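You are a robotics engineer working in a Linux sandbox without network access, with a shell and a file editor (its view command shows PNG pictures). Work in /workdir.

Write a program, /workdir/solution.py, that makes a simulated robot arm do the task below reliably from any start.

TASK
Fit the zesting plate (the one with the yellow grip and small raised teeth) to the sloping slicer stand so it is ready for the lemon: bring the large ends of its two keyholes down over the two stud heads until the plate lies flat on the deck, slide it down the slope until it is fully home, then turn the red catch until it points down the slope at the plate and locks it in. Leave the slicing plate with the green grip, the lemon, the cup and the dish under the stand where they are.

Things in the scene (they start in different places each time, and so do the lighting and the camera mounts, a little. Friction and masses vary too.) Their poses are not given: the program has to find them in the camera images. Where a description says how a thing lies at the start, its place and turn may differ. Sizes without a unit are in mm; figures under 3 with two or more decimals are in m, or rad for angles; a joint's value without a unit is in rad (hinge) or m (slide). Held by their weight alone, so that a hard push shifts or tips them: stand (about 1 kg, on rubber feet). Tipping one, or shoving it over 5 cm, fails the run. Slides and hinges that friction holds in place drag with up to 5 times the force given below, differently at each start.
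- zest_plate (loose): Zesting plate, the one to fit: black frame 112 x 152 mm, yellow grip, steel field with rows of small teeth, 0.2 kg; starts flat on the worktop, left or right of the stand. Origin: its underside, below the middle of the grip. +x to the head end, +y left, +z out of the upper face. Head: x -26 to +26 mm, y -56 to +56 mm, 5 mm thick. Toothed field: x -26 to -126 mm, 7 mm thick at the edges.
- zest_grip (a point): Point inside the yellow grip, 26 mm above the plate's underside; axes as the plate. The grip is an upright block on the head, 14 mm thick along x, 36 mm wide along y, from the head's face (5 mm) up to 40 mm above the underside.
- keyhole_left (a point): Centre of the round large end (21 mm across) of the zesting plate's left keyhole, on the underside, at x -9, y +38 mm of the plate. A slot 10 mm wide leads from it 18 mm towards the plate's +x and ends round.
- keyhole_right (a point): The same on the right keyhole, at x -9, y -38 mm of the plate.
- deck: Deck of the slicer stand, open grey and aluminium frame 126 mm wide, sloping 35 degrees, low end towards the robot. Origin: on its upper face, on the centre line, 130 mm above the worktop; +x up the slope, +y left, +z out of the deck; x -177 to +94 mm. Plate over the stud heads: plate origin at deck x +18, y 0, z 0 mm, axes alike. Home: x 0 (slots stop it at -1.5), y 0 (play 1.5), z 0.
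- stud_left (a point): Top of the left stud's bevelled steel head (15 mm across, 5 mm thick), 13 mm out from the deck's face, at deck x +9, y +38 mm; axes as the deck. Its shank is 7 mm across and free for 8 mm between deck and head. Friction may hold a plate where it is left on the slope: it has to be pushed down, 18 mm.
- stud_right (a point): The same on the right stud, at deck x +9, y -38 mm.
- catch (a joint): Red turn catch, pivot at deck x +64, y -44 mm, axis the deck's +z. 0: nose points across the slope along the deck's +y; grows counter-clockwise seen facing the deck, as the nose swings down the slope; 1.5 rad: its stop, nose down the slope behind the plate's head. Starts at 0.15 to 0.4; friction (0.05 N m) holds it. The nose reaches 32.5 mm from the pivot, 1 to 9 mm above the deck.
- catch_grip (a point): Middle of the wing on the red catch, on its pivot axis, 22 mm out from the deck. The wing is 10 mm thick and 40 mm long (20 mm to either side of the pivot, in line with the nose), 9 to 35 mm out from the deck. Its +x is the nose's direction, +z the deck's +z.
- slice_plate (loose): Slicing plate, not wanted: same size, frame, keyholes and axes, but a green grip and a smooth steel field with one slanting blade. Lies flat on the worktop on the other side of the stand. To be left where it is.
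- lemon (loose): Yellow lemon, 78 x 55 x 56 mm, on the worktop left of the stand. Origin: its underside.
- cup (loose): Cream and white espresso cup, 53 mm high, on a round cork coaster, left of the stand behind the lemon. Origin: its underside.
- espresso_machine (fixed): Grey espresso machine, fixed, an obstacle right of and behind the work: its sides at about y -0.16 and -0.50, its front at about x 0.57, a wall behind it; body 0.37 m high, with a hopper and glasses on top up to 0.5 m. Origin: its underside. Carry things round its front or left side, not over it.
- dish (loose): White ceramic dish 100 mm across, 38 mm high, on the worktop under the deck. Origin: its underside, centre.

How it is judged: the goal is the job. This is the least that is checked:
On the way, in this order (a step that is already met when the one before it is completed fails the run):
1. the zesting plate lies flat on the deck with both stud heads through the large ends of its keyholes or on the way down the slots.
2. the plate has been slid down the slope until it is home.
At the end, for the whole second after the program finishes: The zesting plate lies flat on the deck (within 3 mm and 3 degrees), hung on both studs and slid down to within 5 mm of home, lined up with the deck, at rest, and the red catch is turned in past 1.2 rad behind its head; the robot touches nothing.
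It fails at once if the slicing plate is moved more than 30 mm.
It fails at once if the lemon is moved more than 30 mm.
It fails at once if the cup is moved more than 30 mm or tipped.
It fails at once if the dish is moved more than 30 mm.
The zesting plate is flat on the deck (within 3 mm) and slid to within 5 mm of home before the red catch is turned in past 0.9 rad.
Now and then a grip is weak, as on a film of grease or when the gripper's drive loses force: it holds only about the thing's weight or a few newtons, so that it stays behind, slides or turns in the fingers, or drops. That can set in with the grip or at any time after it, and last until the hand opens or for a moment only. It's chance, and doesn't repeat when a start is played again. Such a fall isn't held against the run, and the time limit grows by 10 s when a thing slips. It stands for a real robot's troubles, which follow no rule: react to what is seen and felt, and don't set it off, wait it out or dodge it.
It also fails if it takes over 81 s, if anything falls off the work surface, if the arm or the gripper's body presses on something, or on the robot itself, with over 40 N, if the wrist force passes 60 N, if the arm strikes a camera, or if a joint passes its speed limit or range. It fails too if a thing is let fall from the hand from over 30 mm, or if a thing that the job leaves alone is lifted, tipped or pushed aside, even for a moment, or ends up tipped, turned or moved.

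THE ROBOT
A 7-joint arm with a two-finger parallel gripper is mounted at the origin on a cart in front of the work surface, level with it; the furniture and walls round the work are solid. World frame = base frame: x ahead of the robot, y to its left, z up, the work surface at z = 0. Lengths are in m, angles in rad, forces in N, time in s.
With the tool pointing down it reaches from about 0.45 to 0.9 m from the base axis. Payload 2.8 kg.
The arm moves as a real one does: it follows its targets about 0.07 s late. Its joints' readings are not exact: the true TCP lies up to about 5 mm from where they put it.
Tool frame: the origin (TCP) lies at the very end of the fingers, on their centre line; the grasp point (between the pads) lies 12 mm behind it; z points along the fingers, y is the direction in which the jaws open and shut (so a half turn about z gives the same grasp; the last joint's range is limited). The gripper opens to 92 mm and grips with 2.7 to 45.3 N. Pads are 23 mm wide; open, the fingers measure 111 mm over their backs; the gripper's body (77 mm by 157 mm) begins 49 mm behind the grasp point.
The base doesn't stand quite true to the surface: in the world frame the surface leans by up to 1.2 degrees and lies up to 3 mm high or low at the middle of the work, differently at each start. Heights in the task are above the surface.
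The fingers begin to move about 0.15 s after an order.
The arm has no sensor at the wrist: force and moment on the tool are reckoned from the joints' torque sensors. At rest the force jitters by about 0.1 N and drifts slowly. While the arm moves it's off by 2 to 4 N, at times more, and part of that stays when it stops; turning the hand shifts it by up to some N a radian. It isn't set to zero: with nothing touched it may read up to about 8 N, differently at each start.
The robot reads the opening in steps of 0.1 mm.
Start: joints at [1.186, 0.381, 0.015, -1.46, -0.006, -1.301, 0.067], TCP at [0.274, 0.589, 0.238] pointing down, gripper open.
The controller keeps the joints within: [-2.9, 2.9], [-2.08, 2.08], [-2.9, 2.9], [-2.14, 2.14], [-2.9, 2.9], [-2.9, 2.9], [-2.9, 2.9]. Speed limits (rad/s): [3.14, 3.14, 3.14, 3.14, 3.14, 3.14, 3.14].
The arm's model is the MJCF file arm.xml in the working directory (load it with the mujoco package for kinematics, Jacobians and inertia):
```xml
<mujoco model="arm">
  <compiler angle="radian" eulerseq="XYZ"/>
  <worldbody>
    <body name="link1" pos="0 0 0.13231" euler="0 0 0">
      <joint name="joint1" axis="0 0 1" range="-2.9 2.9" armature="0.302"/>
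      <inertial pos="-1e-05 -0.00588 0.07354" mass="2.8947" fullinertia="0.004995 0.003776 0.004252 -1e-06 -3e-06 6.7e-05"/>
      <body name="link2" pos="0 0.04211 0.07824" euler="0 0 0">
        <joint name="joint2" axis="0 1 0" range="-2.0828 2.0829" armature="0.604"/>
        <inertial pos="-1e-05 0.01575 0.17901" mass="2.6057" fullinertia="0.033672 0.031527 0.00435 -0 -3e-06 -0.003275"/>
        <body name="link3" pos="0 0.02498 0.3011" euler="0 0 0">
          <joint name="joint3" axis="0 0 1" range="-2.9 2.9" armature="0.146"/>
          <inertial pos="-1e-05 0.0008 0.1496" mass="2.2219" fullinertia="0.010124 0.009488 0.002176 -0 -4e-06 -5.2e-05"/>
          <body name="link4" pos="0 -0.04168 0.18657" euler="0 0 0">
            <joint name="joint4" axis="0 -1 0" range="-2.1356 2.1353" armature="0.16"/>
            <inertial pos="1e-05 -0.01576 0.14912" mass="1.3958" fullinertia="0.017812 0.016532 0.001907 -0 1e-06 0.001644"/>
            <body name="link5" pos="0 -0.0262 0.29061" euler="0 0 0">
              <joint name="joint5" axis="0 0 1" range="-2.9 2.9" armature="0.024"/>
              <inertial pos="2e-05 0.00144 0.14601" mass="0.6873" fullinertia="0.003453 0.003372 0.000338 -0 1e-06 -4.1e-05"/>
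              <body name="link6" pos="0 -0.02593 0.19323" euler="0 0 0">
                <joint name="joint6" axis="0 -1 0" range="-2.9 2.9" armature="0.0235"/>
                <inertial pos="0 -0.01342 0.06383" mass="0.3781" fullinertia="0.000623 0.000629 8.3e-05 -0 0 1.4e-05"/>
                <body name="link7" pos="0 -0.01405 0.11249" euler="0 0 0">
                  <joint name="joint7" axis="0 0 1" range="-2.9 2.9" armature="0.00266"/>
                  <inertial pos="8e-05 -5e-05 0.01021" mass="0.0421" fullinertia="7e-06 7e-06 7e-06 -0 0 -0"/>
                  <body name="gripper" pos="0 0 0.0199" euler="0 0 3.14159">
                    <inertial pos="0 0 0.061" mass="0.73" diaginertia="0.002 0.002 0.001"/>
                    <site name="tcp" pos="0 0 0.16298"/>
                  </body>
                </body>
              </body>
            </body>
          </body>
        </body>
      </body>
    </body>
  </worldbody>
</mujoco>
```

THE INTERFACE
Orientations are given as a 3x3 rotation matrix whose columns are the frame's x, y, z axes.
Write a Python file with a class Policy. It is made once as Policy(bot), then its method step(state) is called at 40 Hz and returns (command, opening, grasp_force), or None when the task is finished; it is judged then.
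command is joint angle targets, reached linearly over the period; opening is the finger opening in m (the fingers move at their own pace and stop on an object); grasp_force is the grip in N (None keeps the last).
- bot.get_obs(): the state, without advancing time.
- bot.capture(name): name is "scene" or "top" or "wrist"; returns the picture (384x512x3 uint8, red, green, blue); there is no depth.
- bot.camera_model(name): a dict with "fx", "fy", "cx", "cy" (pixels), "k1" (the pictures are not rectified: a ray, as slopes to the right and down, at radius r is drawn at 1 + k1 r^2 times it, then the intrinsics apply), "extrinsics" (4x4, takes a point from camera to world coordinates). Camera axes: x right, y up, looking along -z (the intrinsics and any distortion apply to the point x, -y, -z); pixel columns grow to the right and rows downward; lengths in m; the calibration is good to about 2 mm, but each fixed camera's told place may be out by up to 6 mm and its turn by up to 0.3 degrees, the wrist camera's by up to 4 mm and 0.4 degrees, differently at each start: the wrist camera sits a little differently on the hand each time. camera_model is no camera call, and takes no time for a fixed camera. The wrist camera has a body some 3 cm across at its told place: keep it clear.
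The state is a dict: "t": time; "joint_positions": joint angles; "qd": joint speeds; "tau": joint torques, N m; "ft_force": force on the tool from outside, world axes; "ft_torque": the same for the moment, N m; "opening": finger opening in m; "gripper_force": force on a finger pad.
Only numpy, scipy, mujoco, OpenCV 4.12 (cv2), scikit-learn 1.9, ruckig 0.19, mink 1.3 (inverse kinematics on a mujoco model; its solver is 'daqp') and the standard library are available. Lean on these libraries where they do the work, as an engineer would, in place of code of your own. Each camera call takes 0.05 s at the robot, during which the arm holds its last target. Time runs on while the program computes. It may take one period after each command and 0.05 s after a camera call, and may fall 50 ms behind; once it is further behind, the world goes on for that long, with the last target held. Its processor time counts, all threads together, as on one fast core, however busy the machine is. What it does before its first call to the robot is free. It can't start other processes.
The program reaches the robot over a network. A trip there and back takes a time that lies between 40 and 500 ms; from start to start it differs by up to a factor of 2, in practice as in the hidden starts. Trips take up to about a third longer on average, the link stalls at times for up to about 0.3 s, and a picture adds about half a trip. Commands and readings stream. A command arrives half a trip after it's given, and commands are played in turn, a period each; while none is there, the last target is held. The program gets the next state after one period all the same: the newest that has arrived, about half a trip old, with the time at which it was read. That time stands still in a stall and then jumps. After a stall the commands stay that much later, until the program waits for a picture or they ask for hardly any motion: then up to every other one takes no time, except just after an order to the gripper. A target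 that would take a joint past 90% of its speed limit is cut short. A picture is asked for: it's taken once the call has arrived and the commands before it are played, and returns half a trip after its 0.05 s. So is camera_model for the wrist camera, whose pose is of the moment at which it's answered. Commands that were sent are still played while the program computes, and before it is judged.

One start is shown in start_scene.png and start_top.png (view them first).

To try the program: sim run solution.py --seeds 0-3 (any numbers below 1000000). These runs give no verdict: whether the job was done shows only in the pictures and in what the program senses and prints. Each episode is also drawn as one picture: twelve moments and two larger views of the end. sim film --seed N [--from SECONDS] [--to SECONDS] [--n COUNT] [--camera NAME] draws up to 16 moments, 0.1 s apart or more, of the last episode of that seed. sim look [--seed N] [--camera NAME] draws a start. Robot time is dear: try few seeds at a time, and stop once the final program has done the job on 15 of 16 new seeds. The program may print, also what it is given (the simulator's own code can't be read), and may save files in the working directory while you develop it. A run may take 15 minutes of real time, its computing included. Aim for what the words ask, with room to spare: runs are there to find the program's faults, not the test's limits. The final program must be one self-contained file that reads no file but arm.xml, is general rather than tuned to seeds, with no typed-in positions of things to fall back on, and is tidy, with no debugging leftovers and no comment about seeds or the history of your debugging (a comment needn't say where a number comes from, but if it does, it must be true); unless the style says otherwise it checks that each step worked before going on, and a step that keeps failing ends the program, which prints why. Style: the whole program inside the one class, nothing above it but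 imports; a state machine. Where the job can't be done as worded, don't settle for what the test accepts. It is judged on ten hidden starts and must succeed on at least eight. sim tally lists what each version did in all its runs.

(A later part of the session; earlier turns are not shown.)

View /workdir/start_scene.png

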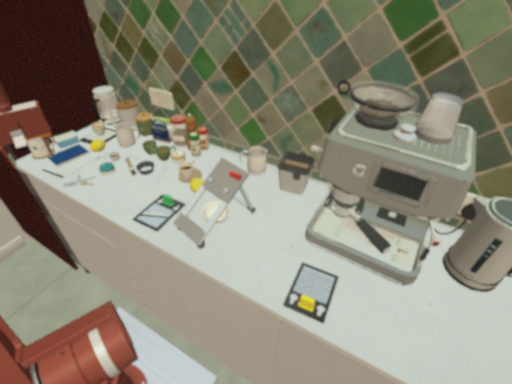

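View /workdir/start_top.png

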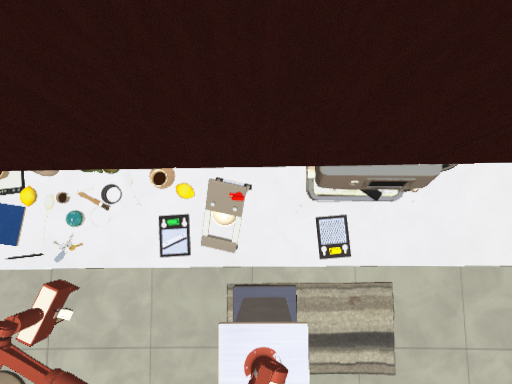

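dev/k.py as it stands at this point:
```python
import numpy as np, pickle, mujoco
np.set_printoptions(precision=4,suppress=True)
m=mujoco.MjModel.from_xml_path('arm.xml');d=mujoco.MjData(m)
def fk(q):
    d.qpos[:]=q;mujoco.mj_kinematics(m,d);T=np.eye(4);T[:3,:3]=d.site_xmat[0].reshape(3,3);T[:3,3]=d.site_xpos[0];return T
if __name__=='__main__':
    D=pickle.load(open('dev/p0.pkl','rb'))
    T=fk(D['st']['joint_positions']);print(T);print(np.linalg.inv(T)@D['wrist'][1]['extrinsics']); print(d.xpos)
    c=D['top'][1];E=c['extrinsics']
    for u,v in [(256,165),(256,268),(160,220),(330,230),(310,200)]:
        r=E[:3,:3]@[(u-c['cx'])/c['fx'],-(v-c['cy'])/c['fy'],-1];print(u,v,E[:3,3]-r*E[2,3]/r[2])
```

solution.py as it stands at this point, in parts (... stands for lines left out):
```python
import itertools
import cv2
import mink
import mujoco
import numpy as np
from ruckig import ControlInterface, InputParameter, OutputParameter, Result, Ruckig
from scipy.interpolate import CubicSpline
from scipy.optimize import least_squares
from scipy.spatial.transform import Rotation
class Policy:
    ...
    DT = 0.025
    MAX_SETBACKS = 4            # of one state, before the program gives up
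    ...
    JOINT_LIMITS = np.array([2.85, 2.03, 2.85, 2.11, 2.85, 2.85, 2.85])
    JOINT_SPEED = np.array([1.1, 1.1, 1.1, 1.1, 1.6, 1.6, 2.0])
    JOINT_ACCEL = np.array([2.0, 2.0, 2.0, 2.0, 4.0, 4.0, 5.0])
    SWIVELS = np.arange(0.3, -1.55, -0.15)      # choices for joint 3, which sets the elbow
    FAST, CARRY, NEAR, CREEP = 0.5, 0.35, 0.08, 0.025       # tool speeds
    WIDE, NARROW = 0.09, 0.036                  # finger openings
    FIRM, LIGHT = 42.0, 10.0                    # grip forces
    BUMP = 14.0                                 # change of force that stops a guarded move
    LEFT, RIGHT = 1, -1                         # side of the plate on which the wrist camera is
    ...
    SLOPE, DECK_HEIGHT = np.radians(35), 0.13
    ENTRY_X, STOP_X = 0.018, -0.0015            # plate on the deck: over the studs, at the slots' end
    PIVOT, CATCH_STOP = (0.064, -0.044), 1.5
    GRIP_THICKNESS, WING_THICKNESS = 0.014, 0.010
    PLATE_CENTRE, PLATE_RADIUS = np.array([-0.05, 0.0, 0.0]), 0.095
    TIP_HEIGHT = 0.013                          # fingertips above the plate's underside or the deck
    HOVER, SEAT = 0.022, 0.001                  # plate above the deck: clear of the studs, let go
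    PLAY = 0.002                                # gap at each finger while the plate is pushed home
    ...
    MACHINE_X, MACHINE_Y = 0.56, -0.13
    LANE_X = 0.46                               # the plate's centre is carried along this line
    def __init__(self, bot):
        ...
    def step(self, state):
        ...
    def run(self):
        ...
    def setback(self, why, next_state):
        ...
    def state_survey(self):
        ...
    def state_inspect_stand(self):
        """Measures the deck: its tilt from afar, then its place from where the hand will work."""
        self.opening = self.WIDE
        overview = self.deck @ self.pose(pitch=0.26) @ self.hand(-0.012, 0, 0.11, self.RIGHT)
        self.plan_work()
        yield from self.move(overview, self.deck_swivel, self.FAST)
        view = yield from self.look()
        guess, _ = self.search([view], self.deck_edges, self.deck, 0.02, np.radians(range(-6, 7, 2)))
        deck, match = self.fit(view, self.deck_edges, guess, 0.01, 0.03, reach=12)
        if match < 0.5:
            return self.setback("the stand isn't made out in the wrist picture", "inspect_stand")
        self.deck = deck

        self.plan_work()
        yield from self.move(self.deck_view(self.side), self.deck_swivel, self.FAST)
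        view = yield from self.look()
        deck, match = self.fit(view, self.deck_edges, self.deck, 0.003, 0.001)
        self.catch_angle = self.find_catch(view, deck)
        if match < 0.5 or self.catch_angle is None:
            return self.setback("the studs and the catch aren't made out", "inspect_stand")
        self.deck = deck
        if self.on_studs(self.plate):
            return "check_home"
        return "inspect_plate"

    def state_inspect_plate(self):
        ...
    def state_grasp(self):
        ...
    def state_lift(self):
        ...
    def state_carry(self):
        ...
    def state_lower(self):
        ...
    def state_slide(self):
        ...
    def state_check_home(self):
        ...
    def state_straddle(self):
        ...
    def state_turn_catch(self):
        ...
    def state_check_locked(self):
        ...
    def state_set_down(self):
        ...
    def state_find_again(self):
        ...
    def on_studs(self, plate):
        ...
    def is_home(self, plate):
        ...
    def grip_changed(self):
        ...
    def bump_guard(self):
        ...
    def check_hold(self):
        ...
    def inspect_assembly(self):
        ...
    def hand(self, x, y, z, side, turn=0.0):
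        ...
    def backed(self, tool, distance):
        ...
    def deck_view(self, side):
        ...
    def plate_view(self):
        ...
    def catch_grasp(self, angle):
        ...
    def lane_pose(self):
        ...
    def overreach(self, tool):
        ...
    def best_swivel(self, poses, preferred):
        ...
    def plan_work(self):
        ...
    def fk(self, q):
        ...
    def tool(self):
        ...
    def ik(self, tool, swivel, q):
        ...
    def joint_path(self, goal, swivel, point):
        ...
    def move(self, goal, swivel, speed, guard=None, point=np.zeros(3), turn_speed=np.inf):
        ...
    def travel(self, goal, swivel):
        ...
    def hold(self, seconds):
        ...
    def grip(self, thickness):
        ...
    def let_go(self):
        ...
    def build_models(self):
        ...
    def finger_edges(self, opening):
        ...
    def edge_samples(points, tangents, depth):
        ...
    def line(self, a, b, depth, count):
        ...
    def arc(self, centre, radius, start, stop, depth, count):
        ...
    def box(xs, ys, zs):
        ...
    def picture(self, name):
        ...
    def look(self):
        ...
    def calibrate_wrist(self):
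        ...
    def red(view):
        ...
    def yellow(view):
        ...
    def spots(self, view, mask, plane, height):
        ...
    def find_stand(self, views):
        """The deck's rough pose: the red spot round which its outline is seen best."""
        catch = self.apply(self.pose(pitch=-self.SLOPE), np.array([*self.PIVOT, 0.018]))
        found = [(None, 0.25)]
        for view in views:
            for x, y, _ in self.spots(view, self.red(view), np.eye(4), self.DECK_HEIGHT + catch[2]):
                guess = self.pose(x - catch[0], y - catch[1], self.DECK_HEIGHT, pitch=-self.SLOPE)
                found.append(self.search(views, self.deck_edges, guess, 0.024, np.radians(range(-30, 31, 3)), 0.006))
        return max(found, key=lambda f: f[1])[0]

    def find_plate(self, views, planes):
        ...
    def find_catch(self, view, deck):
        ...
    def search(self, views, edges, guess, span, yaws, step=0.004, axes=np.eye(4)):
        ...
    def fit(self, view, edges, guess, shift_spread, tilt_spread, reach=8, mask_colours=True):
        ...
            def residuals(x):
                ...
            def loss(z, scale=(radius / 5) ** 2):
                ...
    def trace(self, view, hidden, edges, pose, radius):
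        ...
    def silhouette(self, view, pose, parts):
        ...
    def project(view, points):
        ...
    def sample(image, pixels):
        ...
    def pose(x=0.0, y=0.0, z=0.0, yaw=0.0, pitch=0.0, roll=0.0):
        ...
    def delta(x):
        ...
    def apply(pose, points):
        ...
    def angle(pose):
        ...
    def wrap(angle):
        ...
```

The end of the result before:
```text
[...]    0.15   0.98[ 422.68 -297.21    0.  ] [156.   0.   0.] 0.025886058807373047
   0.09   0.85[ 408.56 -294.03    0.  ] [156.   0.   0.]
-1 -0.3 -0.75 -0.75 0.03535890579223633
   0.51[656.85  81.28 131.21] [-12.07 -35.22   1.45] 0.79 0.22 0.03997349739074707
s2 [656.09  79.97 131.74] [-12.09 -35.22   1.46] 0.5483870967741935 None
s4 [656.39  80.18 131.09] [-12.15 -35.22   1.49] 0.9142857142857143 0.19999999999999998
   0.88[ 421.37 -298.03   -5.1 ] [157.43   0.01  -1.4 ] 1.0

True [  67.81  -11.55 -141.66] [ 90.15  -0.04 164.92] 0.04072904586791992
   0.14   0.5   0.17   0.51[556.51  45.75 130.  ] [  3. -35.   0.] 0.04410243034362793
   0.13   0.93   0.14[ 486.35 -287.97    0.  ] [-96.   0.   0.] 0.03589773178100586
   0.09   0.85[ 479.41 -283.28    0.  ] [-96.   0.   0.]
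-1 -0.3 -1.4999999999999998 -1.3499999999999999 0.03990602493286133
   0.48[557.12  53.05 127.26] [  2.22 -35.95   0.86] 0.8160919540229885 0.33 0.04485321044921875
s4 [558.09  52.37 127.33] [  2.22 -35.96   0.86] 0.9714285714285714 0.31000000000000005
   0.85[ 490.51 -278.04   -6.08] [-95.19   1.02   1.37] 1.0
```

```bash
cd /workdir; python - <<'E'
s=open('solution.py').read()
s=s.replace('''        self.catch_angle = self.find_catch(view, deck)
        if match < 0.5 or self.catch_angle is None:
            return self.setback("the studs and the catch aren't made out", "inspect_stand")''','''        if match < 0.4:
            return self.setback("the deck isn't made out from close by", "inspect_stand")''')
s=s.replace("found = [(None, 0.25)]","found = [(None, 0.2)]")
open('solution.py','w').write(s)
E
cat > dev/go.sh <<'E'
cd /workdir; cat solution.py dev/wrap.py > dev/t.py; sim run dev/t.py --seeds $1
E
sh dev/go.sh 0-1; tail -n 60 dev/r_*.txt
```

```text
seed 0: ran (35.48 s, 0.37 s of it while the program computed)
  peaks (forces smoothed over 0.04 s; joint_speed as a share of its limit): {'wrist_N': 3.39, 'joint_speed': 0.65}
  printed:
    Plate home, catch at 1.50 rad.
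    dev/r_497274 side -1 [-0.3  -0.75 -0.75]
       plate m=1.00 d [-0.01 -0.02 -0.1 ] [ 0.    0.05 -0.09] rel [18.01  0.02  0.91] [ 0.    0.04 -0.08]
       plate m=1.00 d [-2.61 -1.07  2.  ] [-0.04  0.11  0.05] rel [-0.93 -0.13 -0.24] [-0.04  0.11  0.05]
       plate m=1.00 d [-0.15  0.1   0.23] [-0.01 -0.02  0.15] rel [-1.34  0.08  0.39] [-0.09  0.09  0.2 ]
seed 1: ran (33.89 s, 0.37 s of it while the program computed)
  peaks (forces smoothed over 0.04 s; joint_speed as a share of its limit): {'wrist_N': 3.98, 'joint_speed': 0.63}
  printed:
    Plate home, catch at 1.51 rad.
    dev/r_520292 side -1 [-0.3  -0.75 -0.75]
       plate m=1.00 d [-0.02  0.    0.03] [0.01 0.05 0.04] rel [18.01  0.01  1.03] [0.01 0.05 0.04]
       plate m=1.00 d [-2.71  0.76  1.95] [-0.06  0.06  0.01] rel [-0.99 -0.15 -0.24] [-0.06  0.06  0.01]
       plate m=1.00 d [ 0.07 -0.03  0.04] [-0.03  0.23 -0.01] rel [-1.14 -0.31  0.1 ] [-0.02  0.29 -0.01]
seed 0 drawn, picture: /workdir/pics/film_7_0.png
seed 1 drawn, picture: /workdir/pics/film_7_1.png
2 run
==> dev/r_497274.txt <==
0.0 survey
   hand m=0.92 d [-2.42  0.87 -1.39] [-0.24 -0.    0.  ]
   hand m=0.97 d [0.12 0.05 0.23] [ 0.02 -0.    0.01]
1.0 inspect_stand
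   deck m=0.90 d [1.27 0.66 3.89] [-0.21  0.12  1.06] abs [615.56 154.41 133.91] [-14.26 -34.88   1.21]
   deck m=0.80 d [-0.24 -1.32 -0.02] [-0.02 -0.   -0.  ] abs [615.07 153.18 133.74] [-14.28 -34.88   1.23]
5.4 inspect_plate
   plate m=1.00 d [ 0.77  0.87 -0.74] [ 0.54 -0.64  0.99] abs [ 455.72 -283.     -0.74] [12.54 -0.64  0.99]
9.1 grasp
11.5 lift
   plate m=1.00 d [-0.03 -0.43  0.  ] [-0.19  0.03  0.16]
13.1 carry
   plate m=1.00 d [-0.15 -0.16  0.1 ] [-0.01 -0.01 -0.13]
18.2 lower
   plate m=1.00 d [-0.01 -0.02 -0.1 ] [ 0.    0.05 -0.09] rel [18.01  0.02  0.91] [ 0.    0.04 -0.08]
20.9 slide
24.4 check_home
   bare m=0.73 d [ 0.26 -0.11 -0.4 ] [0.03 0.   0.  ]
   plate m=1.00 d [-2.61 -1.07  2.  ] [-0.04  0.11  0.05] rel [-0.93 -0.13 -0.24] [-0.04  0.11  0.05]
   catch 0.30000000000000004
25.8 turn_catch
33.2 check_locked
   bare m=0.76 d [-0.14  0.16 -0.08] [-0.01  0.    0.  ]
   plate m=1.00 d [-0.15  0.1   0.23] [-0.01 -0.02  0.15] rel [-1.34  0.08  0.39] [-0.09  0.09  0.2 ]
   catch 1.5
34.0 done

==> dev/r_520292.txt <==
0.0 survey
   hand m=0.88 d [-1.64 -3.12 -1.3 ] [-0.19 -0.    0.  ]
   hand m=0.97 d [0.15 0.02 0.18] [ 0.01 -0.    0.  ]
0.8 inspect_stand
   deck m=0.73 d [-0.29  1.4  -0.7 ] [0.89 0.69 0.87] abs [636.81  73.5  129.26] [ 13.07 -34.31   0.25]
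   deck m=0.72 d [-0.07 -1.34  0.87] [-0.13 -0.    0.  ] abs [636.59  72.07 129.93] [ 12.91 -34.31   0.34]
5.3 inspect_plate
   plate m=1.00 d [ 0.61 -2.85  1.08] [-1.55  1.13  0.14] abs [449.38 373.11   1.08] [-5.55  1.13  0.14]
8.8 grasp
11.1 lift
   plate m=1.00 d [-0.17 -0.62  0.18] [-0.    0.27 -0.16]
12.7 carry
   plate m=1.00 d [-0.14  0.09  0.02] [-0.02  0.02  0.05]
16.9 lower
   plate m=1.00 d [-0.02  0.    0.03] [0.01 0.05 0.04] rel [18.01  0.01  1.03] [0.01 0.05 0.04]
19.6 slide
23.0 check_home
   bare m=0.73 d [ 0.22  0.13 -0.3 ] [-0.08  0.    0.  ]
   plate m=1.00 d [-2.71  0.76  1.95] [-0.06  0.06  0.01] rel [-0.99 -0.15 -0.24] [-0.06  0.06  0.01]
   catch 0.30000000000000004
24.4 turn_catch
31.8 check_locked
   bare m=0.74 d [ 0.05 -0.01  0.36] [0.04 0.   0.  ]
   plate m=1.00 d [ 0.07 -0.03  0.04] [-0.03  0.23 -0.01] rel [-1.14 -0.31  0.1 ] [-0.02  0.29 -0.01]
   catch 1.51
32.5 done
```

View /workdir/pics/film_7_0.png

```bash
cd /workdir; cat > dev/view.py <<'E'
import sys,pickle;sys.path.insert(0,'.');sys.path.insert(0,'dev')
from solution import *
from k import fk
D=pickle.load(open(f'dev/r_{sys.argv[1]}.pkl','rb'));P=Policy
ims=[]
for i,(n,st,o,v) in enumerate(D['views']):
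    if i<3:continue
    im=v['rgb'][...,::-1].copy();im[v['hidden']>0]+=np.uint8([40,0,0])
    for j,nm,E,T,m in D['fits']:
        if j==i:
            for u in P.project(v,P.apply(T,E[:,0])):cv2.circle(im,tuple((np.clip(u,-99,999)*8).astype(int)),7,(0,255,0),-1,cv2.LINE_AA,3)
    cv2.putText(im,f"{i} {st} {o['t']:.1f}",(5,15),0,.5,(255,255,255));ims.append(im)
while len(ims)%4:ims.append(0*im)
cv2.imwrite('dev/m.png',np.vstack([np.hstack(ims[i:i+4]) for i in range(0,len(ims),4)]))
if len(sys.argv)>2:
    np.set_printoptions(precision=1,suppress=True)
    for s,r,st in D['log'][::int(sys.argv[4])]:
        if r and float(sys.argv[2])<s['t']<float(sys.argv[3]):print(f"{s['t']:.2f} {st} o={s['opening']*1e3:.1f} c={r[1]*1e3:.0f} g={s['gripper_force']:.1f}",s['ft_force'],fk(s['joint_positions'])[:3,3]*1e3,(fk(s['joint_positions'])-fk(r[0]))[:3,3]*1e3)
E
python dev/view.py 497274 9.5 33 8
```

View /workdir/dev/m.png

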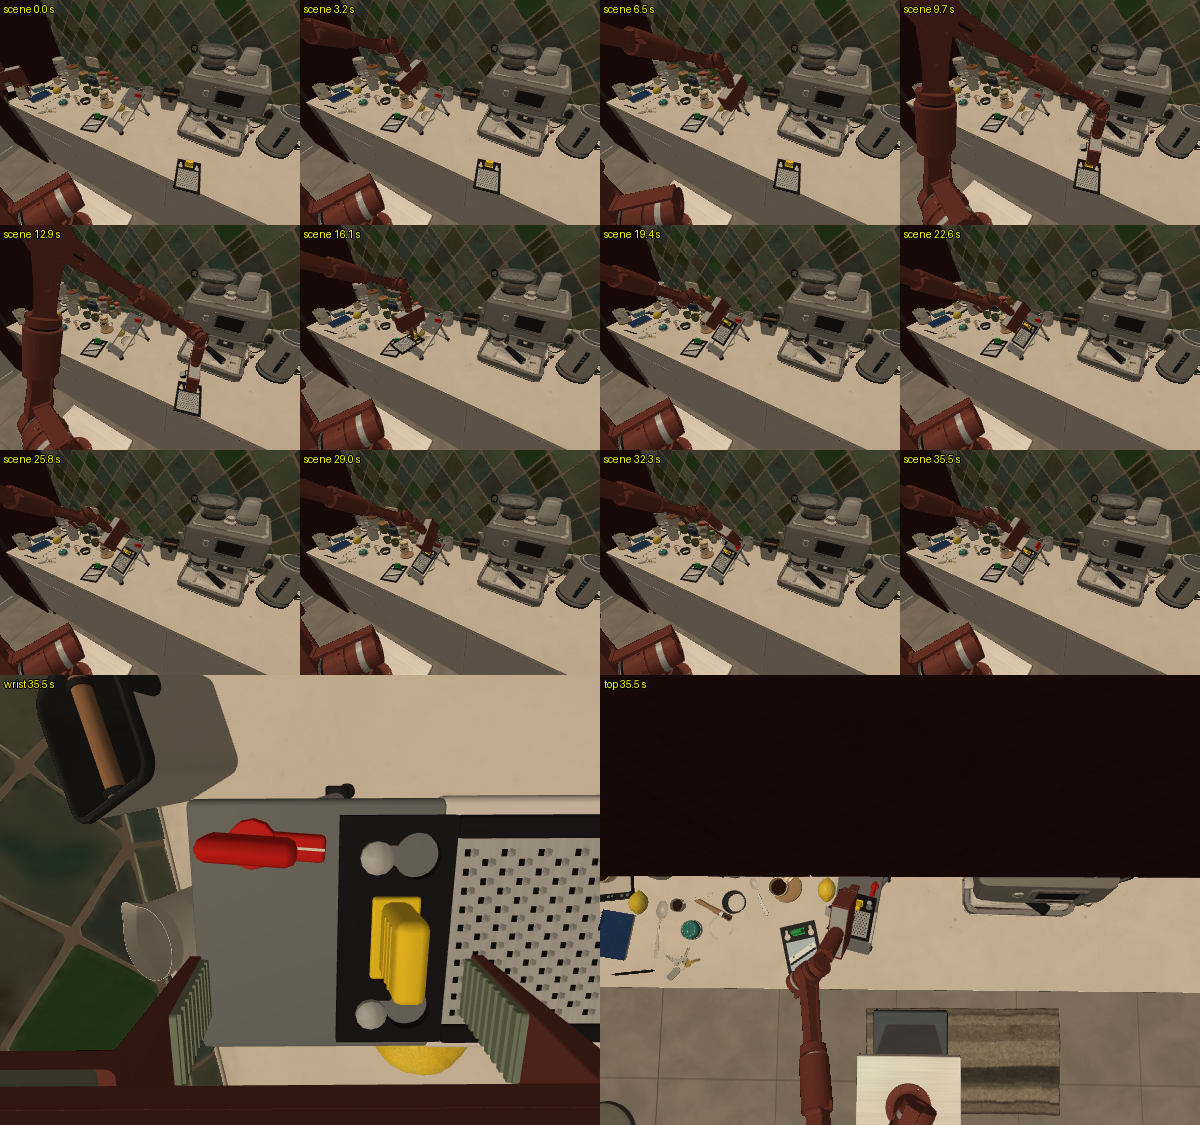

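```text
9.53 grasp o=36.0 c=36 g=0.0 [  4.1 -14.1  -4.4] [ 435.7 -290.3   77.2] [-17.   -5.4  25. ]
9.72 grasp o=36.0 c=36 g=0.0 [  3.9 -13.9  -5.9] [ 446.1 -287.3   60.7] [-9.3 -3.4 12.4]
9.91 grasp o=36.0 c=36 g=0.0 [  3.5 -14.5  -3.2] [ 455.4 -284.2   48.3] [ 0.  -0.3  1.7]
10.10 grasp o=36.0 c=36 g=0.0 [  3.4 -14.2  -2.4] [ 455.9 -284.1   47.9] [ 0.5 -0.3 10.6]
10.32 grasp o=36.0 c=36 g=0.0 [  4.3 -13.3  -3.2] [ 457.6 -284.6   42.8] [ 2.1 -1.1 19.5]
10.52 grasp o=36.0 c=36 g=0.0 [  3.3 -13.1  -5.6] [ 456.7 -283.6   29.2] [ 1.  -0.3 15.3]
10.72 grasp o=36.0 c=36 g=0.0 [  3.5 -13.7  -2.6] [ 455.9 -283.1   16.5] [0.3 0.1 4.2]
10.93 grasp o=36.0 c=0 g=0.0 [  3.4 -12.7  -4.5] [ 455.7 -283.3   12.3] [ 0.  -0.   0.1]
11.09 grasp o=36.0 c=0 g=0.0 [  3.6 -12.8  -5. ] [ 455.6 -283.4   12.3] [ 0.  -0.2  0.1]
11.32 grasp o=23.8 c=0 g=0.0 [  3.1 -13.1  -5.5] [ 455.6 -283.5   12.3] [-0.  -0.2  0.1]
11.52 lift o=13.8 c=0 g=42.0 [  3.3 -14.2  -4.3] [ 455.3 -283.4   12.3] [-0.3 -0.1  0.1]
11.71 lift o=13.8 c=0 g=42.0 [  3.4 -14.1  -4.1] [ 455.3 -283.4   12.3] [-0.3 -0.1 -2.2]
11.92 lift o=13.8 c=0 g=42.0 [  3.6 -14.1  -4.3] [ 455.3 -283.4   12.3] [ -0.2   0.1 -11.2]
12.12 lift o=13.8 c=0 g=42.0 [  4.7 -13.   -7.4] [ 453.5 -282.1   17.7] [ -2.    1.5 -14.6]
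12.31 lift o=13.8 c=0 g=42.0 [  3.9 -12.1  -7.7] [ 454.1 -282.8   27.7] [-1.4  0.9 -6.5]
12.52 lift o=13.8 c=0 g=42.0 [  5.8 -13.2  -8.2] [ 455.1 -283.5   33.8] [-0.3  0.2 -0.5]
12.71 lift o=13.8 c=0 g=42.0 [  5.7 -12.8  -8. ] [ 455.3 -283.6   34.1] [-0.2  0.1 -0.2]
13.21 carry o=13.8 c=0 g=42.0 [  6.1 -13.2  -7.8] [ 455.5 -283.7   34.2] [-0.8  0.  -1.6]
13.38 carry o=13.8 c=0 g=42.0 [  4.8 -13.3  -8.2] [ 455.6 -283.4   34.3] [-12.7   0.2 -24.7]
13.59 carry o=13.8 c=0 g=42.0 [  4.6 -13.8  -8.2] [ 461.9 -283.1   49.3] [-29.3   0.5 -53.8]
13.79 carry o=13.8 c=0 g=42.0 [  4.2 -14.1  -7.4] [ 484.5 -285.2   91.3] [-22.3  -1.5 -41.9]
13.99 carry o=13.8 c=0 g=42.0 [  4.3 -12.3  -6.5] [ 505.2 -283.8  128.9] [-3.5 -0.1 -7.9]
14.20 carry o=13.8 c=0 g=42.0 [  3.4 -13.5  -7.7] [ 508.7 -283.3  136.9] [-0.1 -6.3  0. ]
14.37 carry o=13.8 c=0 g=42.0 [  3.5 -13.4  -7.9] [ 508.7 -283.   137.1] [ -0.4 -37.8   0.3]
14.60 carry o=13.8 c=0 g=42.0 [  4.7 -15.5  -7.9] [ 508.7 -262.1  137.7] [ -0.9 -74.7   1. ]
14.80 carry o=13.8 c=0 g=42.0 [  3.3 -15.3  -6.8] [ 509.7 -212.   137.7] [ -0.2 -91.2   1.1]
14.99 carry o=13.8 c=0 g=42.0 [  2.2 -14.4  -5.7] [ 510.9 -147.4  137.7] [  0.9 -93.3   1.3]
15.21 carry o=13.8 c=0 g=42.0 [  1.7 -15.3  -6.5] [511.4 -73.6 137.7] [  1.5 -86.2   1.3]
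15.40 carry o=13.8 c=0 g=42.0 [  1.6 -14.5  -8.2] [511.3  -9.5 139. ] [  1.7 -88.7   2.6]
15.57 carry o=13.8 c=0 g=42.0 [  1.9 -15.9  -7.4] [508.9  48.5 137.4] [ -0.1 -90.1   1.1]
15.81 carry o=13.8 c=0 g=42.0 [  0.2 -15.   -7. ] [508.2 123.7 137.2] [ -0.5 -48.8   0.9]
15.99 carry o=13.8 c=0 g=42.0 [ -1.3 -14.4  -7.1] [507.5 164.5 137. ] [ -1.1 -16.2   0.7]
16.20 carry o=13.8 c=0 g=42.0 [  0.6 -15.1  -7.6] [507.7 181.  136.8] [-1.8  0.6  0.1]
16.40 carry o=13.8 c=0 g=42.0 [ -1.9 -15.1  -6.6] [508.2 180.7 136.6] [-11.4   2.8  -3.8]
16.58 carry o=13.8 c=0 g=42.0 [ -0.6 -14.1  -7.6] [514.5 179.7 138.2] [-27.2   7.6 -10.5]
16.80 carry o=13.8 c=0 g=42.0 [ -0.  -14.4  -7.9] [530.4 174.7 144.2] [-36.7   9.2 -13.7]
16.98 carry o=13.8 c=0 g=42.0 [ -0.3 -14.4  -6.6] [551.9 169.  152.4] [-38.7   9.7 -14. ]
17.20 carry o=13.8 c=0 g=42.0 [ -0.6 -14.9  -7. ] [579.8 161.3 162.5] [-26.    6.1  -9. ]
17.40 carry o=13.8 c=0 g=42.0 [ -0.8 -15.   -7. ] [599.8 155.8 169.4] [-10.1   1.6  -3.4]
17.57 carry o=13.8 c=0 g=42.0 [ -0.4 -14.3  -8.5] [608.2 153.5 172.2] [-1.7 -0.7 -0.7]
17.81 carry o=13.8 c=0 g=42.0 [ -1.7 -13.2  -7.1] [610.  153.5 172.8] [ 0.1 -0.7 -0.1]
18.28 lower o=13.8 c=0 g=42.0 [ -0.3 -13.6  -6.8] [609.9 153.9 172.9] [ 0.  -0.3  0.1]
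18.49 lower o=13.8 c=0 g=42.0 [ -0.2 -13.9  -6.5] [609.9 153.9 172.9] [-0.6 -0.2  1. ]
18.69 lower o=13.8 c=0 g=42.0 [ -0.8 -13.7  -6.5] [610.1 154.1 173. ] [-1.8  0.2  2.8]
18.87 lower o=13.8 c=0 g=42.0 [  0.4 -15.5  -6.3] [610.5 154.5 172. ] [-1.8  0.8  2.5]
19.07 lower o=13.8 c=0 g=42.0 [  1.5 -15.9  -6.4] [611.2 153.5 169.4] [-1.2 -0.3 -0. ]
19.29 lower o=13.8 c=0 g=42.0 [  0.5 -13.7  -6.8] [611.6 153.  168.8] [-2.1 -0.5  1.3]
19.48 lower o=13.8 c=0 g=42.0 [  0.3 -14.   -5.9] [612.9 153.1 168.3] [-3.4  0.2  4.5]
19.70 lower o=13.8 c=0 g=42.0 [ -0.  -14.7  -4.3] [615.5 152.7 164.8] [-3.5  0.4  5.1]
19.89 lower o=13.8 c=0 g=42.0 [ -0.2 -13.9  -5.9] [618.2 152.4 160.9] [-3.   0.6  4.3]
20.07 lower o=13.8 c=0 g=42.0 [  0.8 -12.2  -5.5] [620.5 151.9 157.5] [-1.3  0.2  1.9]
20.28 lower o=13.8 c=0 g=42.0 [ -0.2 -14.6  -6.4] [621.7 151.7 155.8] [-0.1 -0.   0.2]
20.47 lower o=13.8 c=0 g=42.0 [  0.4 -15.   -6.3] [621.9 151.7 155.6] [0. 0. 0.]
20.99 slide o=13.8 c=18 g=42.0 [  0.5 -14.9  -6.3] [621.9 151.7 155.6] [0. 0. 0.]
21.18 slide o=13.8 c=18 g=42.0 [  0.4 -14.9  -6.2] [621.9 151.7 155.6] [0. 0. 0.]
21.37 slide o=17.6 c=18 g=0.6 [ -0.9 -13.8  -4.6] [622.  151.9 155.8] [0.2 0.1 0.2]
21.60 slide o=18.0 c=18 g=0.6 [ -0.4 -13.4  -5.4] [622.  151.9 155.8] [0.4 0.1 0.4]
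21.79 slide o=18.0 c=18 g=0.6 [ -0.4 -13.2  -5.5] [622.  151.9 155.8] [ 2.5 -0.4  1.9]
21.99 slide o=18.0 c=18 g=0.4 [ -1.4 -13.5  -3.6] [622.  152.2 155.8] [ 6.3 -0.9  4.5]
22.15 slide o=18.0 c=18 g=0.4 [ -0.2 -13.9  -3.7] [618.9 152.6 152.9] [ 7.2 -1.3  4.5]
22.39 slide o=18.0 c=18 g=0.6 [  0.6 -13.4  -5.2] [614.1 153.2 149.6] [ 6.4 -1.7  4. ]
22.60 slide o=18.0 c=18 g=0.6 [ -0.1 -14.6  -5.4] [611.9 153.8 148.3] [ 6.8 -1.6  4.7]
22.80 slide o=18.0 c=18 g=0.0 [  1.6 -12.9  -3.7] [608.1 154.8 145.9] [ 3.7 -0.7  2.6]
22.98 slide o=18.0 c=18 g=0.0 [  0.4 -15.5  -2.6] [605.7 155.6 144.3] [1.2 0.1 1.1]
23.19 slide o=18.0 c=36 g=0.5 [  1.1 -16.6  -2.5] [605.  155.7 143.8] [0.6 0.1 0.6]
23.40 slide o=18.0 c=36 g=0.7 [  1.5 -16.3  -2. ] [605.  155.7 143.8] [0.5 0.1 0.6]
23.60 slide o=34.0 c=36 g=0.0 [  1.  -16.6  -3.6] [604.2 155.5 143. ] [-0.2 -0.  -0.2]
23.79 slide o=36.0 c=36 g=0.0 [  0.5 -16.7  -3.4] [604.1 155.5 143. ] [ 3.1 -0.8 -5.2]
24.01 slide o=36.0 c=36 g=0.0 [  0.9 -15.4  -5.2] [602.7 155.6 144.7] [ 11.3  -2.8 -17.6]
24.06 slide o=36.0 c=36 g=0.0 [  0.8 -15.5  -6.5] [601.4 155.4 146.8] [ 16.6  -4.4 -25.1]
24.38 check_home o=36.0 c=90 g=0.0 [  0.8 -16.3  -2.6] [592.3 159.5 160.7] [  7.9  -0.4 -12.1]
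24.59 check_home o=36.0 c=90 g=0.0 [  0.5 -13.4  -3. ] [586.4 159.3 169.8] [ -5.3   1.3 -10.1]
24.79 check_home o=36.0 c=90 g=0.0 [ -2.  -13.5  -3.4] [584.  161.2 172.8] [-21.5   6.8 -20.6]
25.00 check_home o=57.7 c=90 g=0.0 [  1.  -15.   -4.6] [587.3 159.  176.3] [-20.8   5.3 -19.7]
25.19 check_home o=88.8 c=90 g=0.0 [  0.  -13.9  -5.3] [601.7 155.7 190.8] [-6.5  2.  -5.2]
25.37 check_home o=90.0 c=90 g=0.0 [  1.2 -14.8  -3.6] [607.9 152.  196. ] [-0.2 -1.7 -0. ]
25.96 turn_catch o=90.0 c=36 g=0.0 [  0.4 -15.3  -2.8] [607.9 154.5 195.9] [-1.2  3.  -0.7]
26.18 turn_catch o=90.0 c=36 g=0.0 [ -0.1 -15.1  -2.2] [607.9 154.6 195.9] [-8.2 19.5 -4.5]
26.38 turn_catch o=53.8 c=36 g=0.0 [ -1.4 -14.6  -4.2] [611.1 146.6 196.7] [-14.4  33.8  -8.9]
26.57 turn_catch o=36.4 c=36 g=0.0 [  0.6 -14.4  -3.1] [619.5 127.  200.9] [-10.1  23.7  -7. ]
26.78 turn_catch o=36.0 c=36 g=0.0 [  2.4 -15.6  -2.1] [628.3 103.8 205.6] [-1.6  0.9 -2.1]
26.92 turn_catch o=36.0 c=36 g=0.0 [  1.4 -14.5  -3. ] [629.7 100.9 206.6] [-2.9 -1.4  2.9]
27.18 turn_catch o=36.0 c=36 g=0.0 [  3.  -12.9  -2.5] [629.8 103.8 207.1] [-9.8  3.  13.7]
27.35 turn_catch o=36.0 c=36 g=0.0 [  2.8 -13.7  -2.7] [631.1 103.5 207. ] [-15.3   4.2  23.5]
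27.58 turn_catch o=36.0 c=36 g=0.0 [  1.7 -13.3  -2.1] [638.3 101.1 196.3] [-10.4   2.2  16.1]
27.77 turn_catch o=36.0 c=36 g=0.0 [  1.1 -14.8  -2.4] [645.1  99.3 185.4] [-3.6  0.4  5.4]
27.97 turn_catch o=36.0 c=0 g=0.0 [  0.4 -14.5  -1.8] [648.5  98.6 180.4] [-0.3 -0.3  0.3]
28.18 turn_catch o=36.0 c=0 g=0.0 [  1.1 -13.8  -1.6] [648.9  98.7 180.1] [ 0.1 -0.2  0.1]
28.36 turn_catch o=14.2 c=0 g=0.0 [  1.1 -13.8  -1.5] [648.9  98.7 180.1] [ 0.1 -0.2  0.1]
28.42 turn_catch o=9.8 c=0 g=41.9 [  1.9 -14.   -2.1] [648.9  98.7 180.1] [ 0.1 -0.1  0.1]
28.78 turn_catch o=9.8 c=0 g=41.9 [  2.2 -13.9  -2.1] [648.9  98.7 180.1] [ 0.1 -0.2  0.1]
28.97 turn_catch o=9.8 c=0 g=41.9 [  2.2 -14.   -2. ] [648.9  98.7 180.1] [ 0.1 -0.2  0.1]
29.19 turn_catch o=9.8 c=0 g=41.9 [  3.1 -13.6  -1.3] [648.9  98.7 180.1] [ 0.1 -0.2  0.1]
29.39 turn_catch o=9.8 c=0 g=41.9 [  2.1 -13.2  -2.1] [648.9  98.7 180.1] [ 0.1 -0.2  0. ]
29.59 turn_catch o=9.8 c=0 g=41.9 [  2.7 -12.3  -1.2] [648.8  98.7 180.1] [ 0.  -0.2  0. ]
29.77 turn_catch o=9.8 c=0 g=41.9 [  3.7 -10.4   0.6] [648.8  98.6 180.1] [ 0.  -0.2 -0. ]
29.98 turn_catch o=9.8 c=0 g=41.9 [ 6.  -9.5  1.9] [648.8  98.6 180. ] [ 0.  -0.2 -0. ]
30.15 turn_catch o=9.8 c=0 g=41.9 [ 5.4 -7.6  1.8] [648.8  98.6 180. ] [-0.  -0.3 -0. ]
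30.37 turn_catch o=9.8 c=0 g=41.9 [ 6.  -6.4  0.2] [648.7  98.5 180. ] [-0.  -0.3 -0. ]
30.57 turn_catch o=9.8 c=36 g=41.9 [ 5.1 -7.3  1.8] [648.7  98.5 180. ] [-0.  -0.3 -0. ]
30.78 turn_catch o=9.9 c=36 g=10.0 [ 5.4 -6.1  2. ] [648.7  98.5 180. ] [-0.  -0.3 -0.1]
30.98 turn_catch o=28.8 c=36 g=0.0 [ 6.6 -6.3  1. ] [648.9  99.1 180.1] [0.1 0.2 0. ]
31.18 turn_catch o=35.9 c=36 g=0.0 [ 7.5 -6.4  1.1] [648.9  99.1 180.1] [ 2.7 -0.3 -3.7]
31.38 turn_catch o=36.0 c=36 g=0.0 [ 7.7 -5.2 -0.6] [648.6  99.5 181.2] [ 11.5  -1.9 -16.1]
31.58 turn_catch o=36.0 c=36 g=0.0 [ 7.9 -6.  -0.2] [641.4 100.8 193.3] [ 11.9  -2.2 -15. ]
31.75 turn_catch o=36.0 c=90 g=0.0 [ 7.  -6.2  0.7] [633.4 103.5 205.3] [ 4.7  0.3 -4.3]
31.82 turn_catch o=36.0 c=90 g=0.0 [ 7.7 -6.   1.1] [631.1 103.8 208.2] [ 3.  -0.7 -1. ]
32.18 turn_catch o=36.0 c=90 g=0.0 [ 9.1 -6.1  0.3] [628.7 103.5 209.6] [ 3.3 -7.7  2.2]
32.38 turn_catch o=65.8 c=90 g=0.0 [ 9.5 -5.8  0.8] [627.9 105.1 209.1] [  7.  -17.4   4.8]
32.58 turn_catch o=89.5 c=90 g=0.0 [ 7.8 -9.3  0.4] [625.1 111.9 207.8] [  8.9 -22.5   6.7]
32.77 turn_catch o=90.0 c=90 g=0.0 [  5.8 -11.4  -0.2] [620.7 123.  205.4] [  9.  -22.5   7.4]
32.97 turn_catch o=90.0 c=90 g=0.0 [  3.6 -12.5  -0.7] [616.1 134.8 202.3] [  7.  -17.4   6.1]
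```

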